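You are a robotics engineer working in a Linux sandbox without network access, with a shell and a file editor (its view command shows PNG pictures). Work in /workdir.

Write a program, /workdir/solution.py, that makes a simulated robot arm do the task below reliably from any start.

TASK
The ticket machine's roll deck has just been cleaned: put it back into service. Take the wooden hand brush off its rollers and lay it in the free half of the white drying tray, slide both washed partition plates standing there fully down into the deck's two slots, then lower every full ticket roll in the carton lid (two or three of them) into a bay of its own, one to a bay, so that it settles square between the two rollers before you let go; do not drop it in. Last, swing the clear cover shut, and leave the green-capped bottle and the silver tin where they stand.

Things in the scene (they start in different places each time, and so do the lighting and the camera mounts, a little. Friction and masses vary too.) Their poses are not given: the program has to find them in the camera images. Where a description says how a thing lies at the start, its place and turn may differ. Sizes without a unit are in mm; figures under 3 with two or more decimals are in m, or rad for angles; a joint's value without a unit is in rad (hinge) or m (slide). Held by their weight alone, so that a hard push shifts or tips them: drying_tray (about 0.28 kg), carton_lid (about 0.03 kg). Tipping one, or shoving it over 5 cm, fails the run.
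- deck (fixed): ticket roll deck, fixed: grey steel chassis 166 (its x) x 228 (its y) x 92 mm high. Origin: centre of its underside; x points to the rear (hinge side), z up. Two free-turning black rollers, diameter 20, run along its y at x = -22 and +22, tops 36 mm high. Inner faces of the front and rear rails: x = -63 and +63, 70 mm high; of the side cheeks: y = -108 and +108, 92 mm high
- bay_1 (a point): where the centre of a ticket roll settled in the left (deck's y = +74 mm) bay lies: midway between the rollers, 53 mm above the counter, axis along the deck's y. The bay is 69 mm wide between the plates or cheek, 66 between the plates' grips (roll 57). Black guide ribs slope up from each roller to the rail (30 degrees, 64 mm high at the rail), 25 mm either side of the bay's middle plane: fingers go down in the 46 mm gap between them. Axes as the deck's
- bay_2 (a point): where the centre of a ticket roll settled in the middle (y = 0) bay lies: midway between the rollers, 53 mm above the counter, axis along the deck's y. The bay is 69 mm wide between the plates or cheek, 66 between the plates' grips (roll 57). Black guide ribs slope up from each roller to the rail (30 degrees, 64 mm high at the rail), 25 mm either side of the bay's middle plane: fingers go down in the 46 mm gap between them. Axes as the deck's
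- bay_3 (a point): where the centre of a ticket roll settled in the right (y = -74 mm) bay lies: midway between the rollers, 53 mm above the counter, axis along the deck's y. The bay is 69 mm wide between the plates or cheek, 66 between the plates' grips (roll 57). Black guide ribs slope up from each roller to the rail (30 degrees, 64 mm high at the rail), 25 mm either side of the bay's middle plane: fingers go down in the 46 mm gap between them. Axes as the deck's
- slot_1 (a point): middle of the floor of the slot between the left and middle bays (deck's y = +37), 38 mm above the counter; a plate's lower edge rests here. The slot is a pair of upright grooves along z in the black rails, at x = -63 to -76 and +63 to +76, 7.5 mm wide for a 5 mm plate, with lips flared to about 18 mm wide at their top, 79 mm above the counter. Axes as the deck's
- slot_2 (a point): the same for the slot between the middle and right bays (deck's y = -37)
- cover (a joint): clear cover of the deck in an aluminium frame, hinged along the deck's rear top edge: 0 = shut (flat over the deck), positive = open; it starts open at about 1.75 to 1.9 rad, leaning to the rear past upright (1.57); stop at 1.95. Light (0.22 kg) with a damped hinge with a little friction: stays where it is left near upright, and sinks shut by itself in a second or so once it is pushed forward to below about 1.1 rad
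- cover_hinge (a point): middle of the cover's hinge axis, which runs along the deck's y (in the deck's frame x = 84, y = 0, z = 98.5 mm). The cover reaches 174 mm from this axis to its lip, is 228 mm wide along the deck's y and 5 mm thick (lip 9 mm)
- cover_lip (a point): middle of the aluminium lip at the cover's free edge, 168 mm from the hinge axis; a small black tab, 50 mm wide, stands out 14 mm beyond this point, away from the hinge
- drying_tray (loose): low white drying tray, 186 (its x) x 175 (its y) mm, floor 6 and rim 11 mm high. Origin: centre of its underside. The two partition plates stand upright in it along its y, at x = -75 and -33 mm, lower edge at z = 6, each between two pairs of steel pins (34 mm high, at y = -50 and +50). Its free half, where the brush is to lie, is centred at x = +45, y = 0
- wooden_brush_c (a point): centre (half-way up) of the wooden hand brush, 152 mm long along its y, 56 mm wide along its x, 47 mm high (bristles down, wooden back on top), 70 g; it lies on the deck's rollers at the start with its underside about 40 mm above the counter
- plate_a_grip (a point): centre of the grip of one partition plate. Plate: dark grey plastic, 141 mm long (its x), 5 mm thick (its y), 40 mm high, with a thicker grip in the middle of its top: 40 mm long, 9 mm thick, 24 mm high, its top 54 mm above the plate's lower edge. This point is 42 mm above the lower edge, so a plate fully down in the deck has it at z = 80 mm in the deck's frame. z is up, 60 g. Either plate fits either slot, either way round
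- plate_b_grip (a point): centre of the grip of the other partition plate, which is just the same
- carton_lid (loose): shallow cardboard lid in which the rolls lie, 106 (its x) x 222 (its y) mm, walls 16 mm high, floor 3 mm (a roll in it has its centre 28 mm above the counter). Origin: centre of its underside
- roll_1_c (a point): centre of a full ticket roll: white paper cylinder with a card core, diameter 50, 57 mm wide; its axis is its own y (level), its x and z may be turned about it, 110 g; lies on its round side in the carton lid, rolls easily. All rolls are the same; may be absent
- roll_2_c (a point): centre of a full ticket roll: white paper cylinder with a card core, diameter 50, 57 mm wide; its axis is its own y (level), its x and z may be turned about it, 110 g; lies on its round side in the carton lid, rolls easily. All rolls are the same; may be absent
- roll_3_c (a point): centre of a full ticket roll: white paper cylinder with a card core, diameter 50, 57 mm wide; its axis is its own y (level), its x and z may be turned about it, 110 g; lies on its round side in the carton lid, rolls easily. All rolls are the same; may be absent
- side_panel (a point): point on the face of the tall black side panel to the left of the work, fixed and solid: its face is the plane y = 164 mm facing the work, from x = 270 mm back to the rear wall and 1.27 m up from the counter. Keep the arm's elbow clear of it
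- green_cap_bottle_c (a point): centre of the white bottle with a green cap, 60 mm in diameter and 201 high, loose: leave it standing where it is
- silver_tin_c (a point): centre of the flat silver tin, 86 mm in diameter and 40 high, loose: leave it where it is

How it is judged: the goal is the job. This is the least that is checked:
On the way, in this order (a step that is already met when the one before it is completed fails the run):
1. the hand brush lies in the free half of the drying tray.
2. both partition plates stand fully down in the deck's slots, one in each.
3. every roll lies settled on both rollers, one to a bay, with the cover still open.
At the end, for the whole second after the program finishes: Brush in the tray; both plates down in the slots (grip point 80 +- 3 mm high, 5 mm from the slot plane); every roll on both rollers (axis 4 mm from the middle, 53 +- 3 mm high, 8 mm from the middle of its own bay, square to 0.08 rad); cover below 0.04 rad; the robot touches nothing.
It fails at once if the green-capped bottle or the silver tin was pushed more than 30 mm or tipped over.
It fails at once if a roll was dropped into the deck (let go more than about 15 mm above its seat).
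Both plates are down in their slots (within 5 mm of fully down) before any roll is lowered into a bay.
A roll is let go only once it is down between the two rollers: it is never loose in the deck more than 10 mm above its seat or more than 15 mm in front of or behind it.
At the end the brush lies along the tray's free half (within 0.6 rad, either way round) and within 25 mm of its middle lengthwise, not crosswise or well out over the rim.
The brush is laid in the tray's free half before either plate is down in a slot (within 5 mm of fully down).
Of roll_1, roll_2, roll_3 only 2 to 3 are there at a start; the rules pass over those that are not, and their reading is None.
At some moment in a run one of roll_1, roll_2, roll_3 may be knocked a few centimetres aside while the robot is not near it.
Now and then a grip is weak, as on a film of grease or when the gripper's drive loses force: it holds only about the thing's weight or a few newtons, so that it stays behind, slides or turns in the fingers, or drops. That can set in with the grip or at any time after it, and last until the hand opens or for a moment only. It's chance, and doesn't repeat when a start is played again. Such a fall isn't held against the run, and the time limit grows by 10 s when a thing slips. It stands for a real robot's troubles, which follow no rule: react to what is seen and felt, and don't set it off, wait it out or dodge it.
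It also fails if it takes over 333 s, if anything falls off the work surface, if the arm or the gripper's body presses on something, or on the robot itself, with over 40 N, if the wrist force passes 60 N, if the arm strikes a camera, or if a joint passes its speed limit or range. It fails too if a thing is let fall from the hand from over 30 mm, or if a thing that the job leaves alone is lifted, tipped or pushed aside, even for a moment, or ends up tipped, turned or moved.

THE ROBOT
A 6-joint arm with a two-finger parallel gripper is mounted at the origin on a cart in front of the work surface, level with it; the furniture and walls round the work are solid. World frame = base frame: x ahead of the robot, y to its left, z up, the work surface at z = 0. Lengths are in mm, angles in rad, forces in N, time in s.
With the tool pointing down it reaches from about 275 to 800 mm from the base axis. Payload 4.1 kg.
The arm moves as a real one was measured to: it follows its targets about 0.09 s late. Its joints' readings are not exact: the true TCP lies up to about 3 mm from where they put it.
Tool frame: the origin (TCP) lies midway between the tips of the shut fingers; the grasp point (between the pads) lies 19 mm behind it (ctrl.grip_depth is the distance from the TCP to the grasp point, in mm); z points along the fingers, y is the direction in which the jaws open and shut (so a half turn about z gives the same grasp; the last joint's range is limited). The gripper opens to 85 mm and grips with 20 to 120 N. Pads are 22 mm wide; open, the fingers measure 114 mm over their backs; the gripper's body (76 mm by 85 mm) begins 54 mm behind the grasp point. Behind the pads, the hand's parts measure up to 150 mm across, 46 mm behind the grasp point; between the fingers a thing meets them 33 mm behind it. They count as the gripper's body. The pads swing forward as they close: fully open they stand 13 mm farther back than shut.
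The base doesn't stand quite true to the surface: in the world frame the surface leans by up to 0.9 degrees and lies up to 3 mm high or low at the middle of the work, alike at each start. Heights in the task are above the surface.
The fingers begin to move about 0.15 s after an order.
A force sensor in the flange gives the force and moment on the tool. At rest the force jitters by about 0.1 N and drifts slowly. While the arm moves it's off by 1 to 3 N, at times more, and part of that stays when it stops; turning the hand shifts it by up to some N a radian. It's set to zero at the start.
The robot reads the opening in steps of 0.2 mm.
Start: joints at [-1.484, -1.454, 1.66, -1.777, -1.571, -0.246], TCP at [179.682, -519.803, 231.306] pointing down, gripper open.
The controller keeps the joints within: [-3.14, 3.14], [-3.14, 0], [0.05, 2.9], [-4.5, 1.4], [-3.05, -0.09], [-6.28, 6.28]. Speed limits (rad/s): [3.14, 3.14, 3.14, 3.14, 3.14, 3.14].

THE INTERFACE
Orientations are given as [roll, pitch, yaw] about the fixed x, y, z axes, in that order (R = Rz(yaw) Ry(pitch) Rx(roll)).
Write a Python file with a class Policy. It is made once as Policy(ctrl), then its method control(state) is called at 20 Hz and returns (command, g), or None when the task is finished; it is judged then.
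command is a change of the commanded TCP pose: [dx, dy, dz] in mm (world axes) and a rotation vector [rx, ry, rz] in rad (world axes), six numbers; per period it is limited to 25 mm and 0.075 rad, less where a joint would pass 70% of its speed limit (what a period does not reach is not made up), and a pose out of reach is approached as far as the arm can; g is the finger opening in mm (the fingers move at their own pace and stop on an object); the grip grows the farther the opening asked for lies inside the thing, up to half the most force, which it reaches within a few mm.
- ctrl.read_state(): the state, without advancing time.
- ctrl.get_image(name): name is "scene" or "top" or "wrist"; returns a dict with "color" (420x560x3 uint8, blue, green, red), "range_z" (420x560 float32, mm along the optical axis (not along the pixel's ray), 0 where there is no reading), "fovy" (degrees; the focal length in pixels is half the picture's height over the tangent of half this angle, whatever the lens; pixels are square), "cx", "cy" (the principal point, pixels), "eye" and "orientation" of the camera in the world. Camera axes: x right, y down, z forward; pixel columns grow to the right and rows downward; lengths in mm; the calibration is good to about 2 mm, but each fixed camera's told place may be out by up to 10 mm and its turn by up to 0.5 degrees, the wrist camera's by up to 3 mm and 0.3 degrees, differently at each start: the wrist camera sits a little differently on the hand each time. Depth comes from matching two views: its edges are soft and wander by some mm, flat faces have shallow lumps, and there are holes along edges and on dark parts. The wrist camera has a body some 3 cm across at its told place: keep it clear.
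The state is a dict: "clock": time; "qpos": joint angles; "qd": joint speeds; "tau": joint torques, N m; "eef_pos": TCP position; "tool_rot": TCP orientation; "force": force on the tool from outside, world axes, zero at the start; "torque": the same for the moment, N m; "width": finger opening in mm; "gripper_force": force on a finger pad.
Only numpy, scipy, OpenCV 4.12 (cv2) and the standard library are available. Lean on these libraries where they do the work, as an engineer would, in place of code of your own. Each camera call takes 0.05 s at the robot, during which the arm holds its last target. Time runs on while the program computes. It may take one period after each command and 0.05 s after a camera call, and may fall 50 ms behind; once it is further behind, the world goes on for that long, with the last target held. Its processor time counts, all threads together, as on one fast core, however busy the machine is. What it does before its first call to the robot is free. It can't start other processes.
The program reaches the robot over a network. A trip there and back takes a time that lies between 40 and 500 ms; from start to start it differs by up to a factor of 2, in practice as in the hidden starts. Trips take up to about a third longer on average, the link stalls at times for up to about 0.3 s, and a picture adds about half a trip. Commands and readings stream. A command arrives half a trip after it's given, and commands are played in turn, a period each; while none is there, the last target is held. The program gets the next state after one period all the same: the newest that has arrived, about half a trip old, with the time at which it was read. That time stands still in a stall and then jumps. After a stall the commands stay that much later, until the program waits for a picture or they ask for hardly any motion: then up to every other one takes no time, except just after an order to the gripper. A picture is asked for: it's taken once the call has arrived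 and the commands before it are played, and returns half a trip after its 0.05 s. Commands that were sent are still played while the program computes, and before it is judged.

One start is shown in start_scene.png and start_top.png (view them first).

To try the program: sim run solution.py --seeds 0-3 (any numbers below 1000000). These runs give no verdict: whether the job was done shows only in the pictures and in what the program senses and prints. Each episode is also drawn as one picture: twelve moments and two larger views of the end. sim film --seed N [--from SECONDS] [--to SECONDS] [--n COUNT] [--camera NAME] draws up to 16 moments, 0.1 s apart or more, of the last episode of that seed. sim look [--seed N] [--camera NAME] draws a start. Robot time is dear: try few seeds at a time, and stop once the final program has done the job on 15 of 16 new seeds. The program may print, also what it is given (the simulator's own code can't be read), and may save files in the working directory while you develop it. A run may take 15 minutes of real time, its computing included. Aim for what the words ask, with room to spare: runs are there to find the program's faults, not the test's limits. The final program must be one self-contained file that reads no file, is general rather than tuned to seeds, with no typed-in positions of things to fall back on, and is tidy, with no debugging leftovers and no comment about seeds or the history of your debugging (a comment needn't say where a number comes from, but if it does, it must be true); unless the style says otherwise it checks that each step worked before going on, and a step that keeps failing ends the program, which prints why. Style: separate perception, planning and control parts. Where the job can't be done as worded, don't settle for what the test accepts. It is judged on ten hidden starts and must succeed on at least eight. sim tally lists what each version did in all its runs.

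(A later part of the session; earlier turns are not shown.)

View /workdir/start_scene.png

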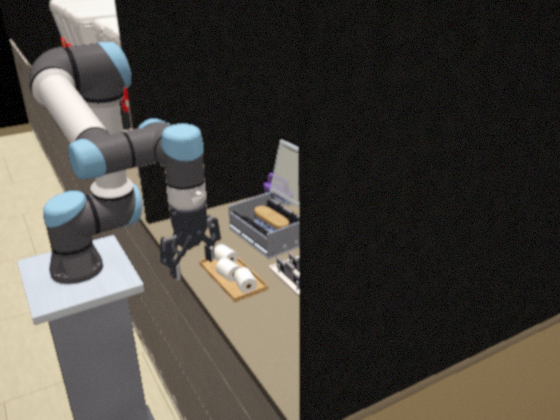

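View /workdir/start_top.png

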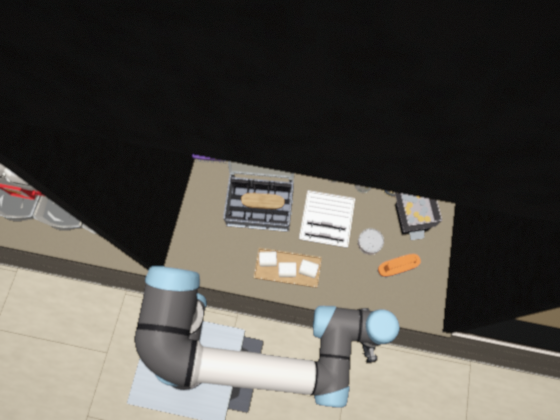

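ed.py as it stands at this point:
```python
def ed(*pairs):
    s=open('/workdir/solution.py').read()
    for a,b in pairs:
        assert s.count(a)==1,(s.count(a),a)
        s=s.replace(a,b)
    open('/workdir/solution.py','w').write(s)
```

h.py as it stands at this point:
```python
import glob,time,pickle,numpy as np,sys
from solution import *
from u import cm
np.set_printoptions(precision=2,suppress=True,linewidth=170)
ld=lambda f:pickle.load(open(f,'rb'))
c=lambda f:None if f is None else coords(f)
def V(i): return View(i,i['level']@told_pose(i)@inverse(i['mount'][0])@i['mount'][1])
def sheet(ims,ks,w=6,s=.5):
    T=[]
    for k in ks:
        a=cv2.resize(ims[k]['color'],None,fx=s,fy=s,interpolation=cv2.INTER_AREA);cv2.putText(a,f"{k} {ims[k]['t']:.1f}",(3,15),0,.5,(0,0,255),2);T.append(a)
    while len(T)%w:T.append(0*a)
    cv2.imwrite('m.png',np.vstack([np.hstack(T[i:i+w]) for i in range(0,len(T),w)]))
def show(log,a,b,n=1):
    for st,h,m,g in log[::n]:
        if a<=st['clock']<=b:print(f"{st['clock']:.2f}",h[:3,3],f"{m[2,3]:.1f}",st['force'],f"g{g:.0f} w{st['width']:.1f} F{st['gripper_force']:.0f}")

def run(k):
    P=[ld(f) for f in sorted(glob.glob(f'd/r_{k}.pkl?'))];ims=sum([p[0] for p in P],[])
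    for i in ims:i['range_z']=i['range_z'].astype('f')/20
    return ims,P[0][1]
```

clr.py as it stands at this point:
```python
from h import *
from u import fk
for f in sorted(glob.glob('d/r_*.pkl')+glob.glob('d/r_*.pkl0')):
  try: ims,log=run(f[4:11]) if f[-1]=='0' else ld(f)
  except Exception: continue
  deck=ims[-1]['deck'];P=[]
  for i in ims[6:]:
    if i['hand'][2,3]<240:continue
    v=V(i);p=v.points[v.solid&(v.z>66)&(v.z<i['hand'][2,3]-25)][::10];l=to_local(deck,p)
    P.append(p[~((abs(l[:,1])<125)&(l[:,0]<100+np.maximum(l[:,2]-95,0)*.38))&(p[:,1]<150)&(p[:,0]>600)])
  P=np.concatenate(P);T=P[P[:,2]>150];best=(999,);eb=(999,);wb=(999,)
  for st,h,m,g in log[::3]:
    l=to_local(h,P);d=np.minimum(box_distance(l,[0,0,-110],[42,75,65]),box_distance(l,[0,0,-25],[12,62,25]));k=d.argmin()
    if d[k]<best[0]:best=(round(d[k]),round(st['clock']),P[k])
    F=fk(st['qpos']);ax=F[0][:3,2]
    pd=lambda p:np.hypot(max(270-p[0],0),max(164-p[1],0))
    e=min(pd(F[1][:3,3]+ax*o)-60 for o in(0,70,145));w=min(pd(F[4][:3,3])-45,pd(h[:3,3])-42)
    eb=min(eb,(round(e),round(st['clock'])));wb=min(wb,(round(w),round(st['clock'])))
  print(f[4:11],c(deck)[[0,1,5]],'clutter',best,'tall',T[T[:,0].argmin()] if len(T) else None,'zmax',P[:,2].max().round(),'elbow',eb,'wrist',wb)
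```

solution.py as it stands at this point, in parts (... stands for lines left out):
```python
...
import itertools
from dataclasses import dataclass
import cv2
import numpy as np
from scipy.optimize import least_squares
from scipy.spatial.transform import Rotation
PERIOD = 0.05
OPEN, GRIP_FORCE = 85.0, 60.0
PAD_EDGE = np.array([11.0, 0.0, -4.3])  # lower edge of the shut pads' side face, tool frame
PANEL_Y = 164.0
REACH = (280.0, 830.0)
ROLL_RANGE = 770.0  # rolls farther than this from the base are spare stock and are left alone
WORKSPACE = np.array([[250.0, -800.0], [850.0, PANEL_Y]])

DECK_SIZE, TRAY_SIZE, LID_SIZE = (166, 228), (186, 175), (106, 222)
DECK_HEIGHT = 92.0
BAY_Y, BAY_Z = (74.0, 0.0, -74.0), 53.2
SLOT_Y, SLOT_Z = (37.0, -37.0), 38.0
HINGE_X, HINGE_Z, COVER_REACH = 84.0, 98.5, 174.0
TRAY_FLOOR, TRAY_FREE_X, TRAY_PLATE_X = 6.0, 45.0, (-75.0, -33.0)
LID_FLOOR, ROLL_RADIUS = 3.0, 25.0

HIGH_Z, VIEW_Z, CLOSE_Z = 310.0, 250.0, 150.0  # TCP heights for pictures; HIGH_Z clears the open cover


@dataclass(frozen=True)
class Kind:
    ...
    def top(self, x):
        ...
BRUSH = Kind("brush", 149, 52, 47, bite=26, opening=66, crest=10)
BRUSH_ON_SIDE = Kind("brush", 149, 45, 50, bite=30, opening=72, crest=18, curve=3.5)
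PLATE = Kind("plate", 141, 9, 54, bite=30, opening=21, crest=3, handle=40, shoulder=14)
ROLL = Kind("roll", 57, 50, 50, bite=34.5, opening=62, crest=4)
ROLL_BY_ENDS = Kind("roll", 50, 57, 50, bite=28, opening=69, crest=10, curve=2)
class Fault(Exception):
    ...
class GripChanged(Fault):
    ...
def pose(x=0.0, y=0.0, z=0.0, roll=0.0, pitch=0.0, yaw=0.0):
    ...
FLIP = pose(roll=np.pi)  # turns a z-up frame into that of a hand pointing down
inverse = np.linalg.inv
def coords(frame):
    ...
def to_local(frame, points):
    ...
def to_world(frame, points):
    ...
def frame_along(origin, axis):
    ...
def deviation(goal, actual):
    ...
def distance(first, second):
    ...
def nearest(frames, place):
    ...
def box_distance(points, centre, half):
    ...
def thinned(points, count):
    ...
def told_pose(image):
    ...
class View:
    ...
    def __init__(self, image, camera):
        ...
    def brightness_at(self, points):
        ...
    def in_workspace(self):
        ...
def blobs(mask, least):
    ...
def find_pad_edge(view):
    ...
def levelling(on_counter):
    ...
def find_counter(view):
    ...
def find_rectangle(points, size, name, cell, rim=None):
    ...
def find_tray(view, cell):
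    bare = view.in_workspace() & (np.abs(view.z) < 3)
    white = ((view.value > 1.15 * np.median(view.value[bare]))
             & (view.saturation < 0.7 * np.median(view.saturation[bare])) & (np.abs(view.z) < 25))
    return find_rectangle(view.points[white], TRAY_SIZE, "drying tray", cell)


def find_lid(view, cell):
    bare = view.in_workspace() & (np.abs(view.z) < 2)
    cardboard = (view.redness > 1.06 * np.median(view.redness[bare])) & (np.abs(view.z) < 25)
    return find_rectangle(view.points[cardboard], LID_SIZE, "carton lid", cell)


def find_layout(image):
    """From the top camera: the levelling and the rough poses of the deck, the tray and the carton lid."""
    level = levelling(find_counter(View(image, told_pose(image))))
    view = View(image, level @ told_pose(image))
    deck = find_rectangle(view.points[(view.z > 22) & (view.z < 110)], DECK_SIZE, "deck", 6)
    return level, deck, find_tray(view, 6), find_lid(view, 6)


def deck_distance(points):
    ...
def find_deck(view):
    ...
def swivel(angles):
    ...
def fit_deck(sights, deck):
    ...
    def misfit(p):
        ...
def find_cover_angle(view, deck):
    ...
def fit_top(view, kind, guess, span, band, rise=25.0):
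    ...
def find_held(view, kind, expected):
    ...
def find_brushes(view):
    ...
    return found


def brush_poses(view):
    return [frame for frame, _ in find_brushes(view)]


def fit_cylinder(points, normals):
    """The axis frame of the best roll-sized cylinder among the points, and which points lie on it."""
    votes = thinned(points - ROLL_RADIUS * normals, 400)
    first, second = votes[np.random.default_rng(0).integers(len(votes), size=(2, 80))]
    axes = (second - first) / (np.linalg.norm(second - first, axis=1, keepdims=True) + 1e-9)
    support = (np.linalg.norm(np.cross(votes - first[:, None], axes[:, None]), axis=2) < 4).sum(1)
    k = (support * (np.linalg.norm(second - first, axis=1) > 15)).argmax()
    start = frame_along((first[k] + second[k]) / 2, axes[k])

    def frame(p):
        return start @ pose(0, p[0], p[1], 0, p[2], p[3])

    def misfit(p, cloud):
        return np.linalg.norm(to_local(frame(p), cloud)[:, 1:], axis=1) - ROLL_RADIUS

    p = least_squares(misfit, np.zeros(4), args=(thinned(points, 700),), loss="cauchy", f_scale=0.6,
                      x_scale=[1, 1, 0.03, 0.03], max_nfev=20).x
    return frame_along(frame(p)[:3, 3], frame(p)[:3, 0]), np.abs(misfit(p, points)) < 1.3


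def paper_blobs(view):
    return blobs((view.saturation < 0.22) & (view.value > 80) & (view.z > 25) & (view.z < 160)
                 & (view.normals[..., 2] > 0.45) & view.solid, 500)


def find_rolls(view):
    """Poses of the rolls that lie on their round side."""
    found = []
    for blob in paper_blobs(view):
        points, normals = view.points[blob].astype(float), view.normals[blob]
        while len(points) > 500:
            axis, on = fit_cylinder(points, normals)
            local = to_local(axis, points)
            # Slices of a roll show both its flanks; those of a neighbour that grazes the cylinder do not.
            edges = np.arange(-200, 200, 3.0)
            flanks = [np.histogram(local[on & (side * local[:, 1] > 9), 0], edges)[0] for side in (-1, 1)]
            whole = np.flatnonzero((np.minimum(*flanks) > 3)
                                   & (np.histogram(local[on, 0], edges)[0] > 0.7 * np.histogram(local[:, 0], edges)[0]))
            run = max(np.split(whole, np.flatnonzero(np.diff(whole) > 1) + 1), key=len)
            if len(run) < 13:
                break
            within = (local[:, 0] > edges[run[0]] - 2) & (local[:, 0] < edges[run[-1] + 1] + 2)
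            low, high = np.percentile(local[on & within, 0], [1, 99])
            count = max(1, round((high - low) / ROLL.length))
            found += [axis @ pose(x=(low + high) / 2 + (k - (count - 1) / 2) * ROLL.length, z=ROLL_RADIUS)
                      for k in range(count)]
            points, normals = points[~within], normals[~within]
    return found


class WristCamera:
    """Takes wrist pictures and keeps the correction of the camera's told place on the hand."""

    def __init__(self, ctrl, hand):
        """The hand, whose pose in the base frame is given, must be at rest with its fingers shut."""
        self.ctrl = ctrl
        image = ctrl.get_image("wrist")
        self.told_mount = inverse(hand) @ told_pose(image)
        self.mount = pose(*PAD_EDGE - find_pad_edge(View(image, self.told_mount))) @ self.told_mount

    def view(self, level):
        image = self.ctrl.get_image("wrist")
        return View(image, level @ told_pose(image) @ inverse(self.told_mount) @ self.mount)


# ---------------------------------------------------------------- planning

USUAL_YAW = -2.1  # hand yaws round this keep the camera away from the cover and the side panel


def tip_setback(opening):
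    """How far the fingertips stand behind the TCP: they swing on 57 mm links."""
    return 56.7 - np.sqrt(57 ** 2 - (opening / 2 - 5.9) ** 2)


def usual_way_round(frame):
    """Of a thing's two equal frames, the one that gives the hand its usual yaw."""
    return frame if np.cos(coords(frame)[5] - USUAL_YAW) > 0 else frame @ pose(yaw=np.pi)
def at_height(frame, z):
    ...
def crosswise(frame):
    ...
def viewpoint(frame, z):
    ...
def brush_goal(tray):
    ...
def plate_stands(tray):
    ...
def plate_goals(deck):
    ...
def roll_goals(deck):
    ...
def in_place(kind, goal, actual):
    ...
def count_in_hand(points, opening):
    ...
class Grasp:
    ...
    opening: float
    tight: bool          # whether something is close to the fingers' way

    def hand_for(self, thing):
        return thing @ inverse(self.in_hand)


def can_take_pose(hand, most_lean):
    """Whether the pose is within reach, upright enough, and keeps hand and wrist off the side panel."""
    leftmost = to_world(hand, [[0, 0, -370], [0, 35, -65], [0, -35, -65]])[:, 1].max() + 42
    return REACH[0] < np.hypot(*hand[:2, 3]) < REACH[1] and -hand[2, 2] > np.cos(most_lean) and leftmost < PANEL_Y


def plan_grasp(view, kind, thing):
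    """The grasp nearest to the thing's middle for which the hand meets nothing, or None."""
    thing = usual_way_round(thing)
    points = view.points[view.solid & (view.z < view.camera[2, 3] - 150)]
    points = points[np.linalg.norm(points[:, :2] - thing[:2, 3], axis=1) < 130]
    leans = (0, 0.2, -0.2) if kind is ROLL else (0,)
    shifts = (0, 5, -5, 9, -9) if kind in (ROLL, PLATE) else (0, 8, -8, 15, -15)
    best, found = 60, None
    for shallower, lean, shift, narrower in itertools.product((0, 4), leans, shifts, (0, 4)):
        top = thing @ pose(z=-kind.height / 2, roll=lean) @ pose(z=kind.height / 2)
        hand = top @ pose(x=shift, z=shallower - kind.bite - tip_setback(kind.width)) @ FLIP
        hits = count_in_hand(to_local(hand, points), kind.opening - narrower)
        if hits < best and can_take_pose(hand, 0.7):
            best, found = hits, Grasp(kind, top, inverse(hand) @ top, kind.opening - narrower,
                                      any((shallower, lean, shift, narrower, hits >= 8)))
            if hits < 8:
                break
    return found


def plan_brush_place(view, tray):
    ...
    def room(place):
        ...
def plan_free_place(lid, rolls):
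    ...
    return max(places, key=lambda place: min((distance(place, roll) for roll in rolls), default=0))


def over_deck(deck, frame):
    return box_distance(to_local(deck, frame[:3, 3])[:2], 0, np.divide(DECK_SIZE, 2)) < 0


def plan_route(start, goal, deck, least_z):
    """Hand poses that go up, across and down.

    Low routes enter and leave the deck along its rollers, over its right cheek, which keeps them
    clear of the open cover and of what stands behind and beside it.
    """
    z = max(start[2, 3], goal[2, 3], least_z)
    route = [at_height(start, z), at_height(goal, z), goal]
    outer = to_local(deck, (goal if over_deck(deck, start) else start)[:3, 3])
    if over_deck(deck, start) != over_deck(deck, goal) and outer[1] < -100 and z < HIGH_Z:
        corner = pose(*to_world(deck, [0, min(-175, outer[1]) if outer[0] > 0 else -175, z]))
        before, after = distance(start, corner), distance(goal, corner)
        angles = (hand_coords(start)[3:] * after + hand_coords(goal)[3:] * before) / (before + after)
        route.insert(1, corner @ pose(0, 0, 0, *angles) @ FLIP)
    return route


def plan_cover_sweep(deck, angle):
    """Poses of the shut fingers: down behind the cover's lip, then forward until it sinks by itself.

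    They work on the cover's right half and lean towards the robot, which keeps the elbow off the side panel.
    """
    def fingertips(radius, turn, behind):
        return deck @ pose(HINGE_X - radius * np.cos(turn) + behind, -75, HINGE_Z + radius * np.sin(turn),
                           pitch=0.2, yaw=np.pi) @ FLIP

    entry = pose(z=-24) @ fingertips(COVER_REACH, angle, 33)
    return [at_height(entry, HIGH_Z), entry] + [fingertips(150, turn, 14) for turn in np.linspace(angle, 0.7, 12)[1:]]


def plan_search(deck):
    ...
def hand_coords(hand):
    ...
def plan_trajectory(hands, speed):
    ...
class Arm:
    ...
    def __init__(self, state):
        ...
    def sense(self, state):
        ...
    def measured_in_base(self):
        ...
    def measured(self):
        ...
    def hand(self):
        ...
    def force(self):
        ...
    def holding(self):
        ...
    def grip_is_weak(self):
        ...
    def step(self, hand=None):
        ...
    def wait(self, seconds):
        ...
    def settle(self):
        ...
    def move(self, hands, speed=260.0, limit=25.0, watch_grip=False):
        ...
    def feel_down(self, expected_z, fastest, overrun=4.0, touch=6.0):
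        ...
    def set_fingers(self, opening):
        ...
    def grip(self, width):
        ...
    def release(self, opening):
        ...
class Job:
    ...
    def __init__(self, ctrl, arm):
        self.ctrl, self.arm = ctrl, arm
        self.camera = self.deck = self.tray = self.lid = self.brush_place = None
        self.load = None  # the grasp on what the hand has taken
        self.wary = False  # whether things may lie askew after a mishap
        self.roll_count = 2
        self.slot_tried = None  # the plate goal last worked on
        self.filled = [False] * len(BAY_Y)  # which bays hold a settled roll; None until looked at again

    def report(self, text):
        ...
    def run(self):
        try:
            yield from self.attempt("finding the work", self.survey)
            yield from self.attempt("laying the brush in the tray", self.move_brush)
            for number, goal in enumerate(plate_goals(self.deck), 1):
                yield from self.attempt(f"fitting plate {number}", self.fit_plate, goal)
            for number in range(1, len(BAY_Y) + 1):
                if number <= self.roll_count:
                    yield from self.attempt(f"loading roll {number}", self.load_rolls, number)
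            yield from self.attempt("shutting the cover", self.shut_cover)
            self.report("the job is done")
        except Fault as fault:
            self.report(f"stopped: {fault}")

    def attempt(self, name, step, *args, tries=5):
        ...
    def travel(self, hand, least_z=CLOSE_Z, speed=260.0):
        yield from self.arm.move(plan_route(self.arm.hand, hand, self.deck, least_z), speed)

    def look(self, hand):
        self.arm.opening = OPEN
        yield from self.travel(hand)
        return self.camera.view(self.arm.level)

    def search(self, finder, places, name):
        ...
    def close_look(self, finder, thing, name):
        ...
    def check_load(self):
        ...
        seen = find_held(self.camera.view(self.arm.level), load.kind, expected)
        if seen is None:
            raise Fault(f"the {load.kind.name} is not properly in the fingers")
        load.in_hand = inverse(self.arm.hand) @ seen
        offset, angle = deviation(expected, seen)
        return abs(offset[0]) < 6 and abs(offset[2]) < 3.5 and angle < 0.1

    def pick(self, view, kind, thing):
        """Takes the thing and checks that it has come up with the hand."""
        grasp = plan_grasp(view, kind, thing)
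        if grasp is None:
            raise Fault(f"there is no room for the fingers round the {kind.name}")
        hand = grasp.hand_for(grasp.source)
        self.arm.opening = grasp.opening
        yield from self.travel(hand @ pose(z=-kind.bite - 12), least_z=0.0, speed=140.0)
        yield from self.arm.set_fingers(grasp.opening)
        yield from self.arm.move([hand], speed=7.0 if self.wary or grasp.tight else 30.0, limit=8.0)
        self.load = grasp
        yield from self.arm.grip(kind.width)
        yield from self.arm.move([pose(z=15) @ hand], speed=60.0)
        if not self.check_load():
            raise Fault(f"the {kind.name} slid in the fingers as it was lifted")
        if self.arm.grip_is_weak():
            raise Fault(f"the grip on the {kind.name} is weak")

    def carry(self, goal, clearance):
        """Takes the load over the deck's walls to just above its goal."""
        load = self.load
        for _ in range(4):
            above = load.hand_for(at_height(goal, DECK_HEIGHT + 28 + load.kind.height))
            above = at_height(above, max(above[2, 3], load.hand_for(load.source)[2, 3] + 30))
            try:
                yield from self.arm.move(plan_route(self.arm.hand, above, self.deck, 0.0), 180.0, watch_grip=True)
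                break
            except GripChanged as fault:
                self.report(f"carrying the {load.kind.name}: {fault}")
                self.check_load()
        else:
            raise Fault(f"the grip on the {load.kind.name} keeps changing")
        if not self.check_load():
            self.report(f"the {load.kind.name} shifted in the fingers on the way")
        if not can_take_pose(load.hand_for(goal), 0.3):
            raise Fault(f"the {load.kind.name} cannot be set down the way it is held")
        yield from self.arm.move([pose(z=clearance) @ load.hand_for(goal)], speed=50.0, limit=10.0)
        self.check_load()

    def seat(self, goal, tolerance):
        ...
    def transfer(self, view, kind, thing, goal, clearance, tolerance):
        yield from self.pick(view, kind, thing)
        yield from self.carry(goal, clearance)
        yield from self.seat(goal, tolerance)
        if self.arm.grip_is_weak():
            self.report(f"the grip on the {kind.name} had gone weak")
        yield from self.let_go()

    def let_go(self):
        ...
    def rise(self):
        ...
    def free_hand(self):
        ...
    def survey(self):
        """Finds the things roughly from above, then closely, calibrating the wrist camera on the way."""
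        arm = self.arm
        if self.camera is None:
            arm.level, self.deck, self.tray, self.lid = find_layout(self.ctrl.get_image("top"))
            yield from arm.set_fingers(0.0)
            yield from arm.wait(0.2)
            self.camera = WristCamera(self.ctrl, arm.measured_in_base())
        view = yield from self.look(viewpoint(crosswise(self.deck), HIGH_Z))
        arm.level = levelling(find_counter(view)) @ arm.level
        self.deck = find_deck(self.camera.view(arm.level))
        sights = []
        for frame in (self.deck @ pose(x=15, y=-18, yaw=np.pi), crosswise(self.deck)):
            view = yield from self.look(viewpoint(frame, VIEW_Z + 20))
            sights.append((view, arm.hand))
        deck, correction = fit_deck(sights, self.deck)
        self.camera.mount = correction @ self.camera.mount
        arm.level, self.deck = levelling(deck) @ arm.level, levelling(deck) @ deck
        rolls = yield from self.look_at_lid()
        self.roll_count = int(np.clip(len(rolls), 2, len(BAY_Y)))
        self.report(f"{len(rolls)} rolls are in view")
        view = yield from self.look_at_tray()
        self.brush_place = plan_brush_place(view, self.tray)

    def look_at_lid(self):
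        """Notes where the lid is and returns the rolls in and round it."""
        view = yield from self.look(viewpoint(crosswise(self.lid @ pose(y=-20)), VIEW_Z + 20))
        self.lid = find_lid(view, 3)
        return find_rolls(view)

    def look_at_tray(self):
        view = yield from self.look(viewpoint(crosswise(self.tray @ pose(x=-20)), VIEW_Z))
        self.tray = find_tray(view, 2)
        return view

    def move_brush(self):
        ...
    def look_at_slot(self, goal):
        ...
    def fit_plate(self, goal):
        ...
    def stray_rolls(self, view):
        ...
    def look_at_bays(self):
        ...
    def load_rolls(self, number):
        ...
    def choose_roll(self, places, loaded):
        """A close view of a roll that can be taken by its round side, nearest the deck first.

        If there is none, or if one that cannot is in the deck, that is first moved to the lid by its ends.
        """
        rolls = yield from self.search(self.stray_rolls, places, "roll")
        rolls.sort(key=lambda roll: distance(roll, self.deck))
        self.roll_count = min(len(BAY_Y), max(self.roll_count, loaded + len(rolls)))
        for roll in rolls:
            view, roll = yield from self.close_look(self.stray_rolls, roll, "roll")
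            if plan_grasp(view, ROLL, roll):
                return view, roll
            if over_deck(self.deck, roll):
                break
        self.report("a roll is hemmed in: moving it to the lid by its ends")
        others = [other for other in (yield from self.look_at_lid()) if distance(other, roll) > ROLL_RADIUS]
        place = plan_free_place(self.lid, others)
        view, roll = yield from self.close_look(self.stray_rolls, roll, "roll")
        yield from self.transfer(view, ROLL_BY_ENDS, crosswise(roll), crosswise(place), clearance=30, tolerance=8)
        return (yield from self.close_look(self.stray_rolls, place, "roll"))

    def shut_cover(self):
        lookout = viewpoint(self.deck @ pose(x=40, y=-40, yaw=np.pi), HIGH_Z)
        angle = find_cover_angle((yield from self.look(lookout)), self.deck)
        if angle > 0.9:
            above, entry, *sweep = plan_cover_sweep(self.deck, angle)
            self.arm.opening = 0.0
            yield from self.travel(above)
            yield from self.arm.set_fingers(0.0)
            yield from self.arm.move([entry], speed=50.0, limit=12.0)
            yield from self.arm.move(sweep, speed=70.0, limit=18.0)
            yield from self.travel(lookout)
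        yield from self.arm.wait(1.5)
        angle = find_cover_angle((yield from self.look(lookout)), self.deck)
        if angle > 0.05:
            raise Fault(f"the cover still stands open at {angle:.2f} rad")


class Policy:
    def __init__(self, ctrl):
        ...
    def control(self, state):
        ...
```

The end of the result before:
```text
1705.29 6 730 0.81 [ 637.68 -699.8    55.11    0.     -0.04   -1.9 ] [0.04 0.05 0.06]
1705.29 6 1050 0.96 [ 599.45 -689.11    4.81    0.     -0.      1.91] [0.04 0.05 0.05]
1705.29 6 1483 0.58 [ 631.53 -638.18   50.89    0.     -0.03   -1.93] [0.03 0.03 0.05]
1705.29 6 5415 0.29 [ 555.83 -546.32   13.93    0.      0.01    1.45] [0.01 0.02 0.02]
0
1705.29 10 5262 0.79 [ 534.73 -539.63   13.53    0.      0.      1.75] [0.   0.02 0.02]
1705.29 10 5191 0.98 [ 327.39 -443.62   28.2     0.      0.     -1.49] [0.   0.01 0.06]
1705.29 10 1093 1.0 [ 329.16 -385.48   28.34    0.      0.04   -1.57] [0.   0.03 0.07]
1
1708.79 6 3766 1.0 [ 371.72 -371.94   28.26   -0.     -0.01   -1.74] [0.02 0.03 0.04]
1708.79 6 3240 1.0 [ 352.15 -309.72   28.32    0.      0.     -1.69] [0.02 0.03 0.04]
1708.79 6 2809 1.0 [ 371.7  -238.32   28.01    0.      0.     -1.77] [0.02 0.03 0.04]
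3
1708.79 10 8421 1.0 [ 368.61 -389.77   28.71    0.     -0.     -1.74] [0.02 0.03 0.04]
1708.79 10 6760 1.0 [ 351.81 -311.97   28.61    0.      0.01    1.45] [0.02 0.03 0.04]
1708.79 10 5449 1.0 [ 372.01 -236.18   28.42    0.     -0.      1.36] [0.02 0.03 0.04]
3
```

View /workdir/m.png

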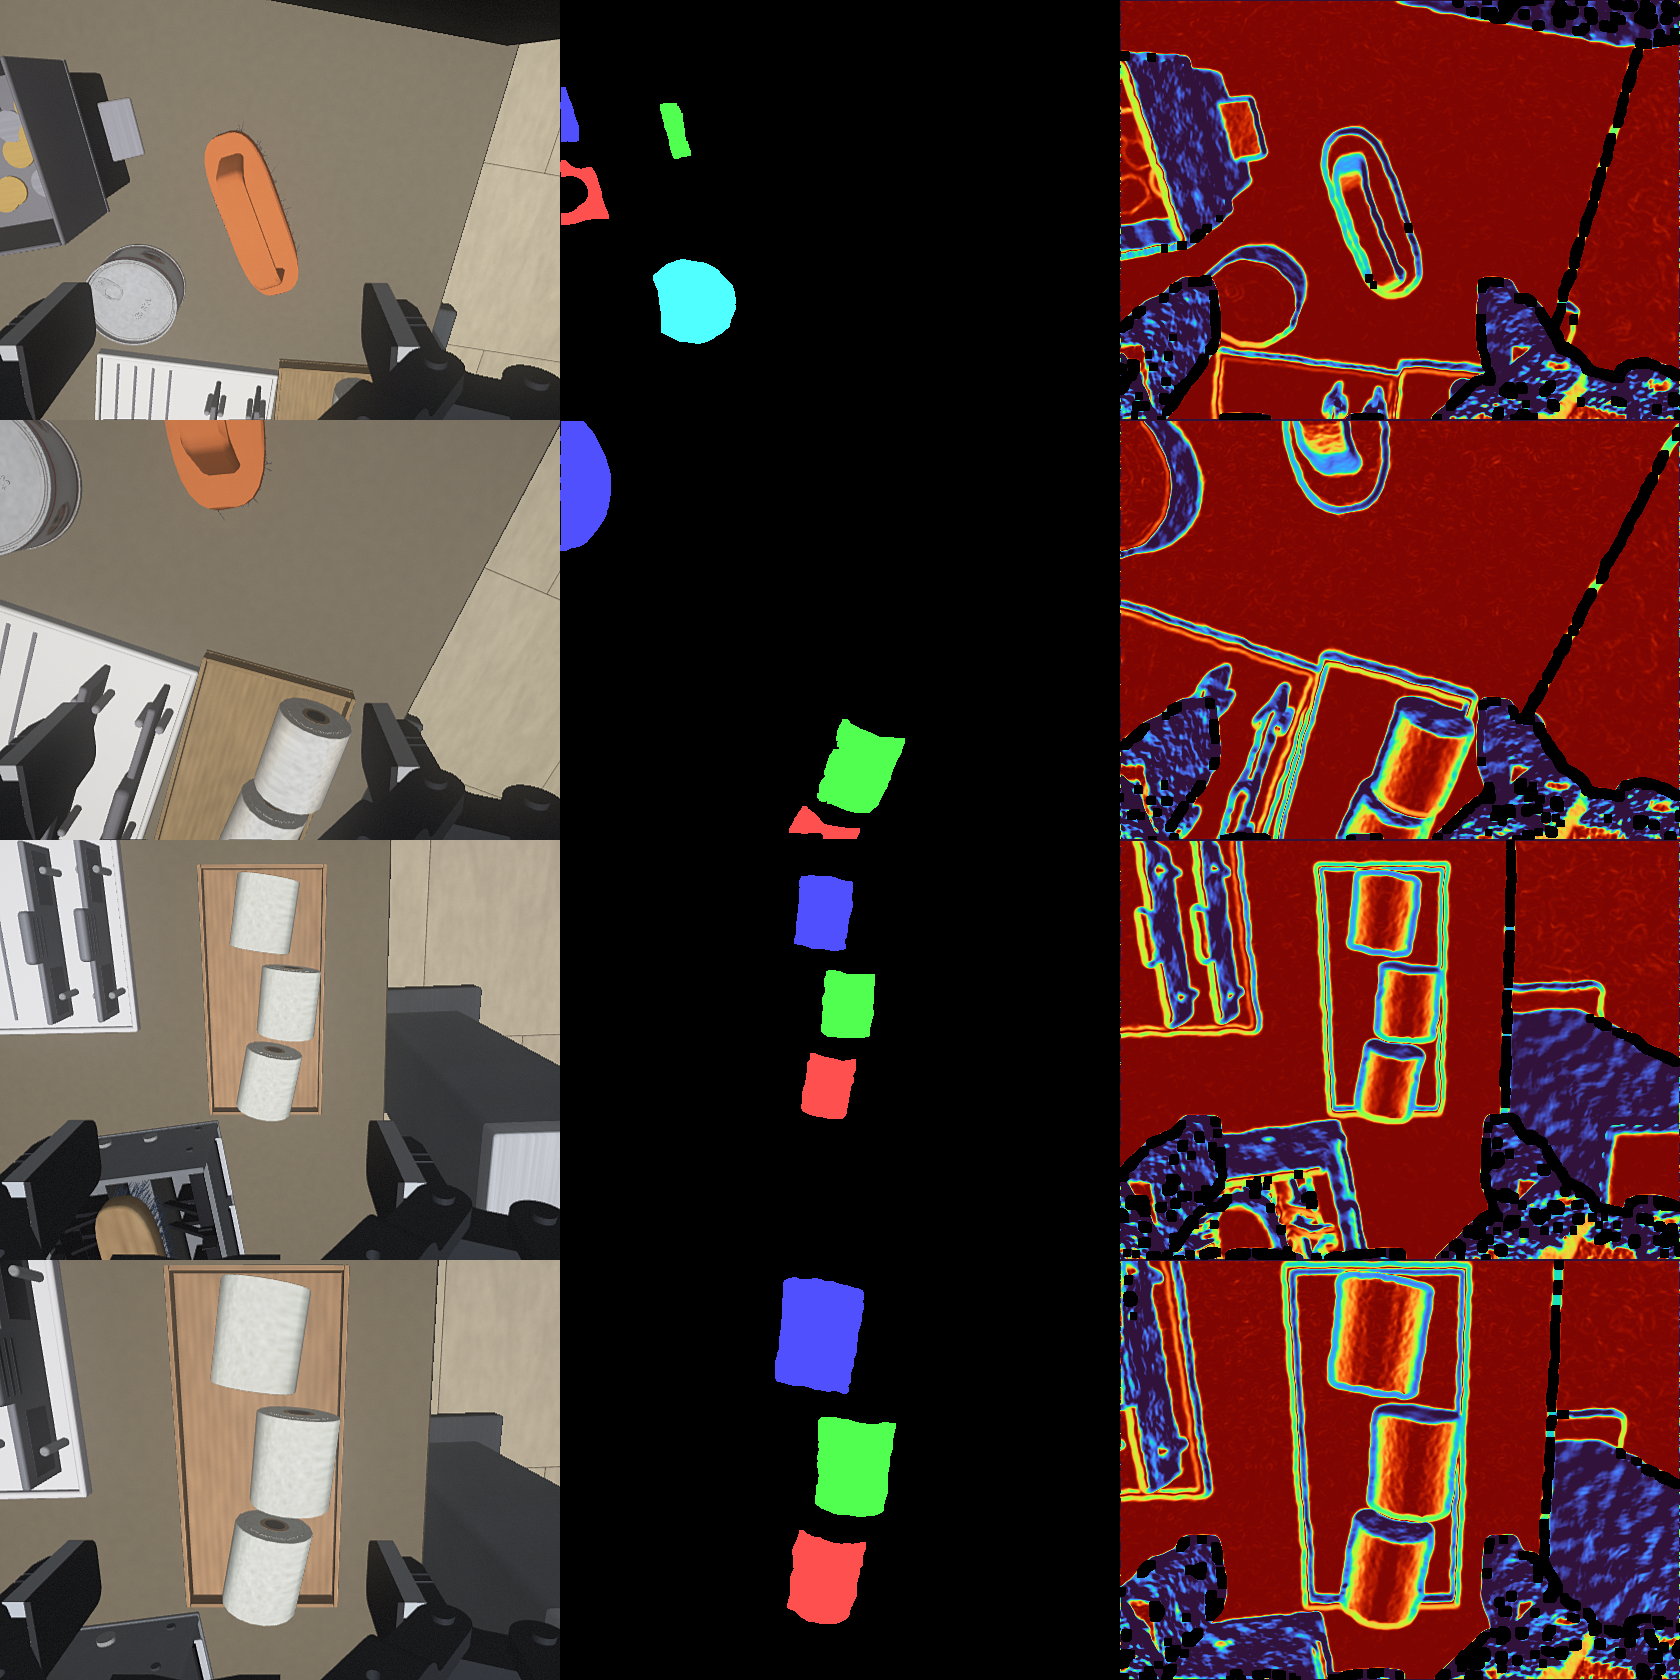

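```bash
cd /workdir; cp solution.py v11.py; python3 - <<'E'
from ed import ed
s=open('solution.py').read()
def between(a,b): return s[s.index(a):s.index(b)]
ed(
(between("def find_lid","def find_layout"),'''def find_lid(view, cell):
    """The lid's pose, from its cardboard, which is browner than the counter, and the rolls that hide it."""
    bare = view.in_workspace() & (np.abs(view.z) < 2)
    cardboard = ((view.saturation > np.median(view.saturation[bare]) + 0.08)
                 & (view.redness < 1.42) & (np.abs(view.z) < 18))
    paper = (view.saturation < 0.18) & (view.value > np.median(view.value[bare])) & (view.z > 44) & (view.z < 62)
    return find_rectangle(view.points[cardboard | paper], LID_SIZE, "carton lid", cell)


'''),
(between("def fit_cylinder","class WristCamera"),'''def fit_cylinder(points, normals):
    """The axis frame of the roll-sized cylinder that fits a patch of surface best."""
    start = frame_along(np.median(points - ROLL_RADIUS * normals, axis=0), np.linalg.eigh(normals.T @ normals)[1][:, 0])
    points = thinned(points, 500)

    def frame(p):
        return start @ pose(0, p[0], p[1], 0, p[2], p[3])

    p = least_squares(lambda p: np.linalg.norm(to_local(frame(p), points)[:, 1:], axis=1) - ROLL_RADIUS,
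                      np.zeros(4), loss="cauchy", f_scale=0.6, x_scale=[1, 1, 0.03, 0.03], max_nfev=15).x
    return frame_along(frame(p)[:3, 3], frame(p)[:3, 0])


def centre_on_roll(axis, points):
    """The axis frame slid to the middle of a roll that the points show along it, or None."""
    x, y, z = to_local(axis, points).T
    on = np.abs(np.hypot(y, z) - ROLL_RADIUS) < 1.3
    edges = np.arange(-200, 200, 3.0)
    left, right, fitting, total = (np.histogram(x[part], edges)[0] for part in
                                   (on & (y > 9), on & (y < -9), on & (np.abs(y) < 20), np.abs(y) < 20))
    # Slices of a roll show both its flanks; those of a neighbour that grazes the cylinder do not.
    whole = np.flatnonzero((np.minimum(left, right) > 3) & (fitting > 0.7 * total))
    run = max(np.split(whole, np.flatnonzero(np.diff(whole) > 1) + 1), key=len)
    if len(run) < 13:
        return None
    low, high = np.percentile(x[on & (x > edges[run[0]] - 2) & (x < edges[run[-1] + 1] + 2)], [1, 99])
    if high - low < ROLL.length + 4:
        return axis @ pose(x=(low + high) / 2)
    # Rolls lie end to end: take the one at an open end of the row.
    for end, outward in ((low, -1), (high, 1)):
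        if np.sum((np.abs(x - end - 9 * outward) < 5) & (np.abs(y) < 20)) < 20:
            return axis @ pose(x=end - outward * (ROLL.length / 2 - 2))
    return None


def find_rolls(view):
    """Poses of the rolls that lie on their round side, each grown from a small patch of paper."""
    paper = ((view.saturation < 0.22) & (view.value > 80) & (view.z > 25) & (view.z < 160)
             & (view.normals[..., 2] > 0.45) & view.solid)
    found = []
    for blob in blobs(paper, 900):
        points, normals = view.points[blob].astype(float), view.normals[blob].astype(float)
        inwardness = cv2.distanceTransform(blob.astype(np.uint8), cv2.DIST_L2, 3)[blob] * (normals[:, 2] > 0.75)
        for _ in range(12):
            if len(points) < 900 or inwardness.max() < 10:
                break
            from_seed = np.linalg.norm(points - points[inwardness.argmax()], axis=1)
            inwardness[from_seed < 12] = 0
            patch = from_seed < 21
            if np.linalg.norm(normals[patch].mean(0)) > 0.97:  # flat
                continue
            axis = centre_on_roll(fit_cylinder(points[patch], normals[patch]), points)
            if axis is not None:
                body = box_distance(to_local(axis, points), 0, [24, 24, 28]) < 0
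                axis = centre_on_roll(fit_cylinder(points[body], normals[body]), points)
            if axis is not None:
                found.append(axis @ pose(z=ROLL_RADIUS))
                rest = box_distance(to_local(axis, points), 0, [ROLL.length / 2, ROLL_RADIUS, 28]) > 0
                points, normals, inwardness = points[rest], normals[rest], inwardness[rest]
    return found


def find_tall_things(view, deck):
    """Spots (x, y) on a 12 mm grid where something other than the deck or a wall stands taller than the deck."""
    points = thinned(view.points[view.solid & view.in_workspace() & (view.z > DECK_HEIGHT + 8) & (view.z < 210)], 20000)
    x, y, z = to_local(deck, points).T
    cover = (np.abs(y) < DECK_SIZE[1] / 2 + 15) & (x < HINGE_X + 22 + 0.4 * (z - HINGE_Z))
    cells, counts = np.unique(np.round(points[~cover & (points[:, 1] < PANEL_Y - 25), :2] / 12), axis=0,
                              return_counts=True)
    return cells[counts > 12] * 12


'''),
("def plan_grasp(view, kind, thing):\n","def plan_grasp(view, kind, thing, tilt=0.0):\n"),
("""        hand = top @ pose(x=shift, z=shallower - kind.bite - tip_setback(kind.width)) @ FLIP
""","""        hand = hand_on(kind, top @ pose(x=shift, z=shallower), tilt)
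"""),
("def can_take_pose(",'''def hand_on(kind, thing, tilt):
    """The hand that holds the thing, tilted about the jaws' axis towards the camera's side."""
    return thing @ pose(z=-kind.bite / 2, pitch=tilt) @ pose(z=-kind.bite / 2 - tip_setback(kind.width)) @ FLIP


class Obstacles:
    """What stands taller than the deck, as points: the open cover and things such as the bottle."""

    HAND_BOXES = (([0, 0, -25], [12, 60, 25]), ([0, 0, -85], [20, 75, 42]), ([55, 18, -150], [35, 25, 25]))
    WRIST_BACK, WRIST_LINK, WRIST_OFFSET, WRIST_RADIUS = 273.0, 100.0, 133.0, 45.0

    def __init__(self, deck, cover_angle):
        out, across = (grid.ravel() for grid in np.meshgrid(np.linspace(0, COVER_REACH + 4, 15),
                                                            np.linspace(-0.5, 0.5, 20) * DECK_SIZE[1]))
        self.deck = deck
        self.points = to_world(deck, np.c_[HINGE_X - out * np.cos(cover_angle), across,
                                           HINGE_Z + out * np.sin(cover_angle)])

    def add(self, spots):
        """Their tops may be out of view, so all are taken to be as tall as the bottle."""
        self.points = np.vstack([self.points] + [np.c_[spots, np.full(len(spots), z)] for z in range(61, 202, 28)])

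    def clearance(self, hand, load=None):
        """The least distance to the fingers, links, camera, wrist and load."""
        local = to_local(hand, self.points)
        gaps = [box_distance(local, *box) for box in self.HAND_BOXES]
        gaps.append(np.maximum(np.hypot(local[:, 0], local[:, 1]) - self.WRIST_RADIUS, local[:, 2] + 70))
        wrist = to_world(hand, [0, 0, -self.WRIST_BACK])
        heading = np.arctan2(wrist[1], wrist[0]) - np.arcsin(min(1.0, self.WRIST_OFFSET / np.hypot(*wrist[:2])))
        link = np.cross([-np.sin(heading), np.cos(heading), 0], hand[:3, 2])
        link /= np.linalg.norm(link)
        along = np.clip((self.points - wrist) @ link, 0, self.WRIST_LINK)
        gaps.append(np.linalg.norm(self.points - wrist - along[:, None] * link, axis=1) - self.WRIST_RADIUS - 10)
        if load:
            half = np.array([load.kind.length, load.kind.width, load.kind.height]) / 2
            gaps.append(box_distance(to_local(load.in_hand, local), [0, 0, -half[2]], half))
        return np.min(gaps)


def roomiest(options, room, enough=22.0):
    """The first option that has enough room, or else the one with the most."""
    best, most = None, 0.0
    for option in options:
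        gap = room(option)
        if gap >= enough:
            return option
        if gap > most:
            best, most = option, gap
    if best is None:
        raise Fault("the cover or something tall is in the hand's way")
    return best


def plan_view(hand, obstacles):
    """The viewpoint, moved to the right or up if the hand has no room there."""
    options = [pose(y=-shift) @ hand for shift in (0, 20, 40, 60, 80)] + [at_height(hand, HIGH_Z)]
    return roomiest(options, obstacles.clearance, enough=18.0)


def plan_tilt(kind, places, obstacles):
    """How far the hand must tilt to hold the thing at those of the places that lie outside the deck."""
    places = [place for place in places if not over_deck(obstacles.deck, place)]
    return roomiest((0.0,) if kind is ROLL else (0.0, 0.15, 0.3, 0.4), lambda tilt: min(
        (obstacles.clearance(pose(z=up) @ hand_on(kind, place, tilt)) for place in places for up in (0, 40, 80, 120)),
        default=np.inf))


def can_take_pose('''),
(between("def plan_route","def plan_cover_sweep"),'''def plan_route(start, goal, obstacles, least_z, load=None):
    """Hand poses that go up, across and down: straight if there is room, else round the cover's right edge.

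    A load enters and leaves the deck along the rollers, over the right cheek.
    """
    low = max(start[2, 3], goal[2, 3], least_z)
    if obstacles is None or distance(start, goal) < 30:
        return [at_height(start, low), at_height(goal, low), goal]
    deck = obstacles.deck
    (x0, y0, _), (x1, y1, _) = to_local(deck, np.array([start[:3, 3], goal[:3, 3]]))

    def across(corners, z):
        """Position and angles of the hand at each corner."""
        spots = to_world(deck, [(x, y, z) for x, y in [(x0, y0), *corners, (x1, y1)]])
        gone = np.r_[0, np.cumsum(np.linalg.norm(np.diff(spots, axis=0), axis=1))][:, None]
        share = gone / gone[-1]
        return np.c_[spots, (1 - share) * hand_coords(start)[3:] + share * hand_coords(goal)[3:]]

    def room(knots):
        rows = [row for a, b in zip(knots, knots[1:]) for row in np.linspace(a, b, int(np.linalg.norm(b - a) / 20) + 2)]
        return min(obstacles.clearance(pose(*row) @ FLIP, load) for row in rows)

    ways = [[]] + [[(x0, min(y, y0)), (x1, min(y, y1))] for y in (-215, -250, -290, -340, -400)]
    if load and over_deck(deck, start) != over_deck(deck, goal) and min(y0, y1) < -100:
        ways.insert(0, [(0, -175)])
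    options = [across(way, z) for z in (low, max(low, HIGH_Z + 40)) for way in ways]
    at_ends = min(obstacles.clearance(at_height(end, low), load) for end in (start, goal))
    return [pose(*row) @ FLIP for row in roomiest(options, room, np.clip(at_ends - 5, 5, 22))] + [goal]


'''),
("plan_route(self.arm.hand, hand, self.deck, least_z), speed)","plan_route(self.arm.hand, hand, self.obstacles, least_z, self.load), speed)"),
("""        yield from self.travel(hand)
        return self.camera""","""        yield from self.travel(plan_view(hand, self.obstacles) if self.obstacles else hand)
        return self.camera"""),
("""            try:
                yield from self.arm.move(plan_route(self.arm.hand, above, self.deck, 0.0), 180.0, watch_grip=True)
""","""            route = plan_route(self.arm.hand, above, self.obstacles, 0.0, load)
            try:
                yield from self.arm.move(route, speed=180.0, watch_grip=True)
"""),
("self.lid = self.brush_place = None","self.lid = self.obstacles = self.brush_place = None"),
("def pick(self, view, kind, thing):","def pick(self, view, kind, thing, goal):"),
("grasp = plan_grasp(view, kind, thing)","grasp = plan_grasp(view, kind, thing, plan_tilt(kind, [usual_way_round(thing), goal], self.obstacles))"),
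("self.pick(view, kind, thing)","self.pick(view, kind, thing, goal)"),
("can_take_pose(load.hand_for(goal), 0.3)","can_take_pose(load.hand_for(goal), 0.25 if load.kind is ROLL else 0.5)"),
(between("        rolls = yield from self.look_at_lid()\n","    def look_at_tray"),'''        self.obstacles = Obstacles(self.deck, find_cover_angle(sights[0][0], deck))
        view = yield from self.look_at_lid()
        self.roll_count = min(len(find_rolls(view)), len(BAY_Y))
        self.report(f"{self.roll_count} rolls are in view")
        for frame in (self.tray @ pose(y=150), self.tray):
            view = yield from self.look(viewpoint(crosswise(frame @ pose(x=-20)), HIGH_Z))
            self.obstacles.add(find_tall_things(view, self.deck))
        self.tray = find_tray(view, 2)
        self.brush_place = plan_brush_place(view, self.tray)

    def look_at_lid(self):
        view = yield from self.look(viewpoint(crosswise(self.lid @ pose(y=-20)), VIEW_Z + 20))
        self.lid = find_lid(view, 3)
        return view

'''),
("""        others = [other for other in (yield from self.look_at_lid()) if distance(other, roll) > ROLL_RADIUS]
""","""        view = yield from self.look_at_lid()
        others = [other for other in find_rolls(view) if distance(other, roll) > ROLL_RADIUS]
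"""),
("""            for number in range(1, len(BAY_Y) + 1):
                if number <= self.roll_count:
                    yield from self.attempt(f"loading roll {number}", self.load_rolls, number)
""","""            for number in range(1, len(BAY_Y) + 1):
                if number > max(self.roll_count, FEWEST_ROLLS):
                    yield from self.attempt("looking for any further roll", self.recount_rolls)
                if number <= max(self.roll_count, FEWEST_ROLLS):
                    yield from self.attempt(f"loading roll {number}", self.load_rolls, number)
"""),
("        self.roll_count = 2\n","        self.roll_count = 0  # the most rolls known of at any one time\n"),
("max(self.roll_count, loaded + len(rolls))","max(self.roll_count, FEWEST_ROLLS, loaded + len(rolls))"),
("LID_FLOOR, ROLL_RADIUS = 3.0, 25.0","LID_FLOOR, ROLL_RADIUS, FEWEST_ROLLS = 3.0, 25.0, 2"),
("    def shut_cover(self):",'''    def recount_rolls(self):
        """Looks over the whole counter for a roll that was out of view when they were counted."""
        for hand in plan_search(self.deck):
            if self.stray_rolls((yield from self.look(hand)), outside_deck=True):
                self.roll_count = len(BAY_Y)
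                return

    def shut_cover(self):'''),
)
ed(("""            if self.stray_rolls((yield from self.look(hand)), outside_deck=True):
""","""            view = yield from self.look(hand)
            if any(not over_deck(self.deck, roll) for roll in self.stray_rolls(view)):
"""))
E
cat > t2.py <<'E'
from h import *
import v11
tops={f[4:11]:ld(f)['top'] for f in glob.glob('d/t_*')};n=bad=0;T=0;E=[]
for f in sorted(glob.glob('d/r_*.pkl')+glob.glob('d/r_*.pkl0')):
  try: ims,log=run(f[4:11]) if f[-1]=='0' else ld(f)
  except Exception: continue
  tops[f[4:11]]=ims[0]
  for k,i in enumerate(ims):
    if k<6 or i['hand'][2,3]<149: continue
    v=V(i);t=time.process_time();a=find_rolls(v);T=max(T,time.process_time()-t);b=v11.find_rolls(v);n+=1
    if len(a)!=len(b):print(f,k,[c(x)[:3] for x in a],[c(x)[:3] for x in b])
    else:E+=[np.r_[deviation(x,nearest(b,x))] for x in a]
  print(f,'lid',c(find_lid(V(ims[6]),3))[[0,1,5]] if f[4:11]!='1705.29' else '',len(find_tall_things(V(ims[7]),ims[7]['deck'])))
print(n,T,np.abs(E).max(0))
for k,i in sorted(tops.items()):
    L,d,t,l=find_layout(i);v=View(i,L@told_pose(i));m=(box_distance(to_local(l,v.points)[...,:2],0,[45,100])<0)&(abs(v.z)<10)
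    print(k,c(l)[[0,1,5]],c(v11.find_layout(i)[3])[:2],np.median(v.saturation[m]).round(2),np.median(v.redness[m]).round(2),np.median(v.saturation[v.in_workspace()&(abs(v.z)<2)]).round(2),c(inverse(d)@t)[:2])
E
OMP_NUM_THREADS=1 python3 t2.py
cat > t3.py <<'E'
from h import *
import v11
rng=np.random.default_rng(1);i0=run('1708.79')[0][10];mount=i0['mount'][0]
def render(rolls,hand):
    cam=hand@mount;f=453.3;r,cc=np.indices((420,560));d=np.dstack([(cc-i0['cx'])/f,(r-i0['cy'])/f,np.ones(r.shape)])@cam[:3,:3].T;o=cam[:3,3]
    z=(3-o[2])/d[...,2];col=np.zeros((420,560,3),'u1')+np.uint8([100,140,180])
    for R in rolls:
        O=to_local(R,o);D=d@R[:3,:3];a=(D[...,1:]**2).sum(2);b=D[...,1:]@O[1:];q=b*b-a*(O[1:]@O[1:]-625);sq=np.sqrt(np.maximum(q,0))
        e=np.sort([(-28.5-O[0])/D[...,0],(28.5-O[0])/D[...,0]],0);t0=np.maximum((-b-sq)/a,e[0]);t1=np.minimum((-b+sq)/a,e[1]);m=(q>0)&(t0<t1)&(t0<z);z[m]=t0[m];col[m]=200
    z=cv2.GaussianBlur(z,(0,0),2)+rng.normal(0,.55,z.shape)+cv2.resize(rng.normal(0,.25,(20,27)),(560,420))
    return View(dict(i0,color=col,range_z=z.astype('f')),cam)
g=np.stack(np.meshgrid(np.linspace(-28.5,28.5,12),np.linspace(-25,25,12),[0]),-1).reshape(-1,3)
res={0:[],1:[]}
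for n in range(80):
    R=[pose(400,-400,28,yaw=1.57+rng.normal(0,.1))]
    for k in range(rng.integers(1,3)):
        s=rng.choice([.1,1]);x=R[-1][0,3]+rng.normal(0,18*s);yw=c(R[-1])[5]+rng.normal(0,.15*s);y=R[-1][1,3]+30
        while any((box_distance(to_local(q,to_world(pose(x,y,28,yaw=yw),g)),0,[28.5,25,25])<0).any() for q in R):y+=.5
        R.append(pose(x,y,28,yaw=yw))
    v=render(R,viewpoint(crosswise(pose(400,np.mean([q[1,3] for q in R]))),rng.choice([153,250])))
    for j,fn in enumerate((v11.find_rolls,find_rolls)):
        F=fn(v);ok=len(F)==len(R) and all(abs(deviation(q,nearest(F,q))[0][0])<6 and abs(deviation(q,nearest(F,q))[0][1])<1.5 and deviation(q,nearest(F,q))[1]<.06 for q in R);res[j].append(ok)
        if j and not ok:print(len(R),len(F),[np.r_[deviation(nearest(R,q),q)] for q in F])
print(np.mean(res[0]),np.mean(res[1]))
E
python3 t3.py
```

```text
d/r_1683.95.pkl lid [ 467.5  -360.5    -0.12] 1
d/r_1685.72.pkl0 lid [ 347.5  -309.5    -0.21] 1
d/r_1688.54.pkl0 lid [ 371.5  -402.5    -0.09] 2
d/r_1689.14.pkl lid [ 353.5  -324.5    -0.03] 0
d/r_1696.79.pkl 6 [array([ 356.93, -396.25,   52.89]), array([ 361.81, -324.68,   52.98])] [array([ 356.95, -396.27,   52.88]), array([ 361.81, -324.67,   52.94]), array([ 357.98, -260.53,   52.72])]
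d/r_1696.79.pkl lid [ 350.5  -327.5    -0.03] 0
d/r_1698.99.pkl0 lid [ 386.5  -258.5     0.12] 0
d/r_1705.29.pkl0 lid  0
d/r_1708.13.pkl0 lid [ 464.5  -387.5    -0.18] 7
d/r_1708.79.pkl0 lid [ 374.5  -309.5    -0.03] 6
d/r_1711.33.pkl0 25 [array([ 418.9 , -424.68,   53.28]), array([ 423.23, -367.75,   53.03]), array([ 433.  , -311.23,   52.93])] [array([ 421.13, -399.9 ,   53.14]), array([ 432.75, -312.2 ,   52.9 ])]
d/r_1711.33.pkl0 lid [ 431.5  -384.5    -0.03] 4
d/r_1716.31.pkl0 lid [ 398.5  -330.5     0.03] 0
d/r_1716.56.pkl0 lid [ 407.5  -393.5    -0.03] 8
d/r_1717.10.pkl0 lid [ 359.5  -315.5    -0.06] 0
d/r_1718.14.pkl0 12 [array([ 499.08, -349.75,   53.2 ])] [array([ 591.29, -379.06,   38.13]), array([ 499.09, -349.78,   53.18])]
d/r_1718.14.pkl0 lid [ 419.5 -408.5   -0.3] 6
d/r_1720.31.pkl0 lid [ 434.5  -303.5     0.09] 10
d/r_1722.45.pkl 13 [] [array([ 395.22, -295.01,   52.52])]
d/r_1722.45.pkl lid [ 365.5  -372.5    -0.09] 7
350 0.3242627039999988 [1.43 0.53 0.11 0.06]
1683.95 [ 457.   -353.     -0.15] [ 457. -353.] 0.35 1.19 0.21 [ 208.26 -253.73]
1685.72 [ 349.   -311.     -0.24] [ 349. -311.] 0.37 1.17 0.22 [  43.72 -417.76]
1688.54 [ 355.   -401.     -0.12] [ 355. -401.] 0.33 1.17 0.22 [  50.08 -210.88]
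1689.14 [ 343.   -305.     -0.03] [ 343. -305.] 0.37 1.19 0.24 [ -48.07 -277.94]
1696.79 [ 355.   -323.     -0.15] [ 361. -323.] 0.35 1.19 0.22 [  39.21 -224.92]
1698.99 [ 403.   -245.      0.15] [ 403. -245.] 0.32 1.16 0.19 [  63.11 -250.23]
1705.29 [ 337.   -383.      0.06] [ 457. -659.] 0.29 1.12 0.18 [  -7.43 -339.33]
1708.13 [ 475.   -371.     -0.21] [ 475. -371.] 0.36 1.19 0.21 [ 217.04 -168.59]
1708.79 [ 373.   -287.     -0.03] [ 373. -287.] 0.34 1.19 0.22 [  62.67 -306.87]
1711.33 [ 433.   -389.     -0.03] [ 433. -389.] 0.35 1.19 0.21 [ 240.82 -188.13]
1716.31 [ 397.   -329.      0.03] [ 397. -329.] 0.34 1.15 0.2 [  39.02 -350.97]
1716.56 [ 403.   -395.     -0.09] [ 403. -395.] 0.32 1.15 0.19 [  93.32 -309.34]
1716.66 [ 421. -359.    0.] [ 421. -353.] 0.33 1.17 0.2 [ 149.64 -385.69]
1717.10 [ 367.   -311.     -0.09] [ 367. -311.] 0.33 1.17 0.2 [  40.43 -285.21]
1718.14 [ 421.   -395.     -0.27] [ 421. -401.] 0.35 1.19 0.22 [ 172.41 -226.99]
1720.31 [ 433.   -299.      0.06] [ 433. -299.] 0.34 1.19 0.22 [ 216.06 -288.21]
1722.45 [ 373.   -365.     -0.09] [ 373. -365.] 0.36 1.18 0.23 [ 186.48 -243.43]
3 3 [array([-3.09,  1.67, 24.99,  0.02]), array([-1.61,  0.1 , 24.87,  0.01]), array([ 0.56,  0.01, 24.98,  0.  ])]
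0.375 0.9875
```

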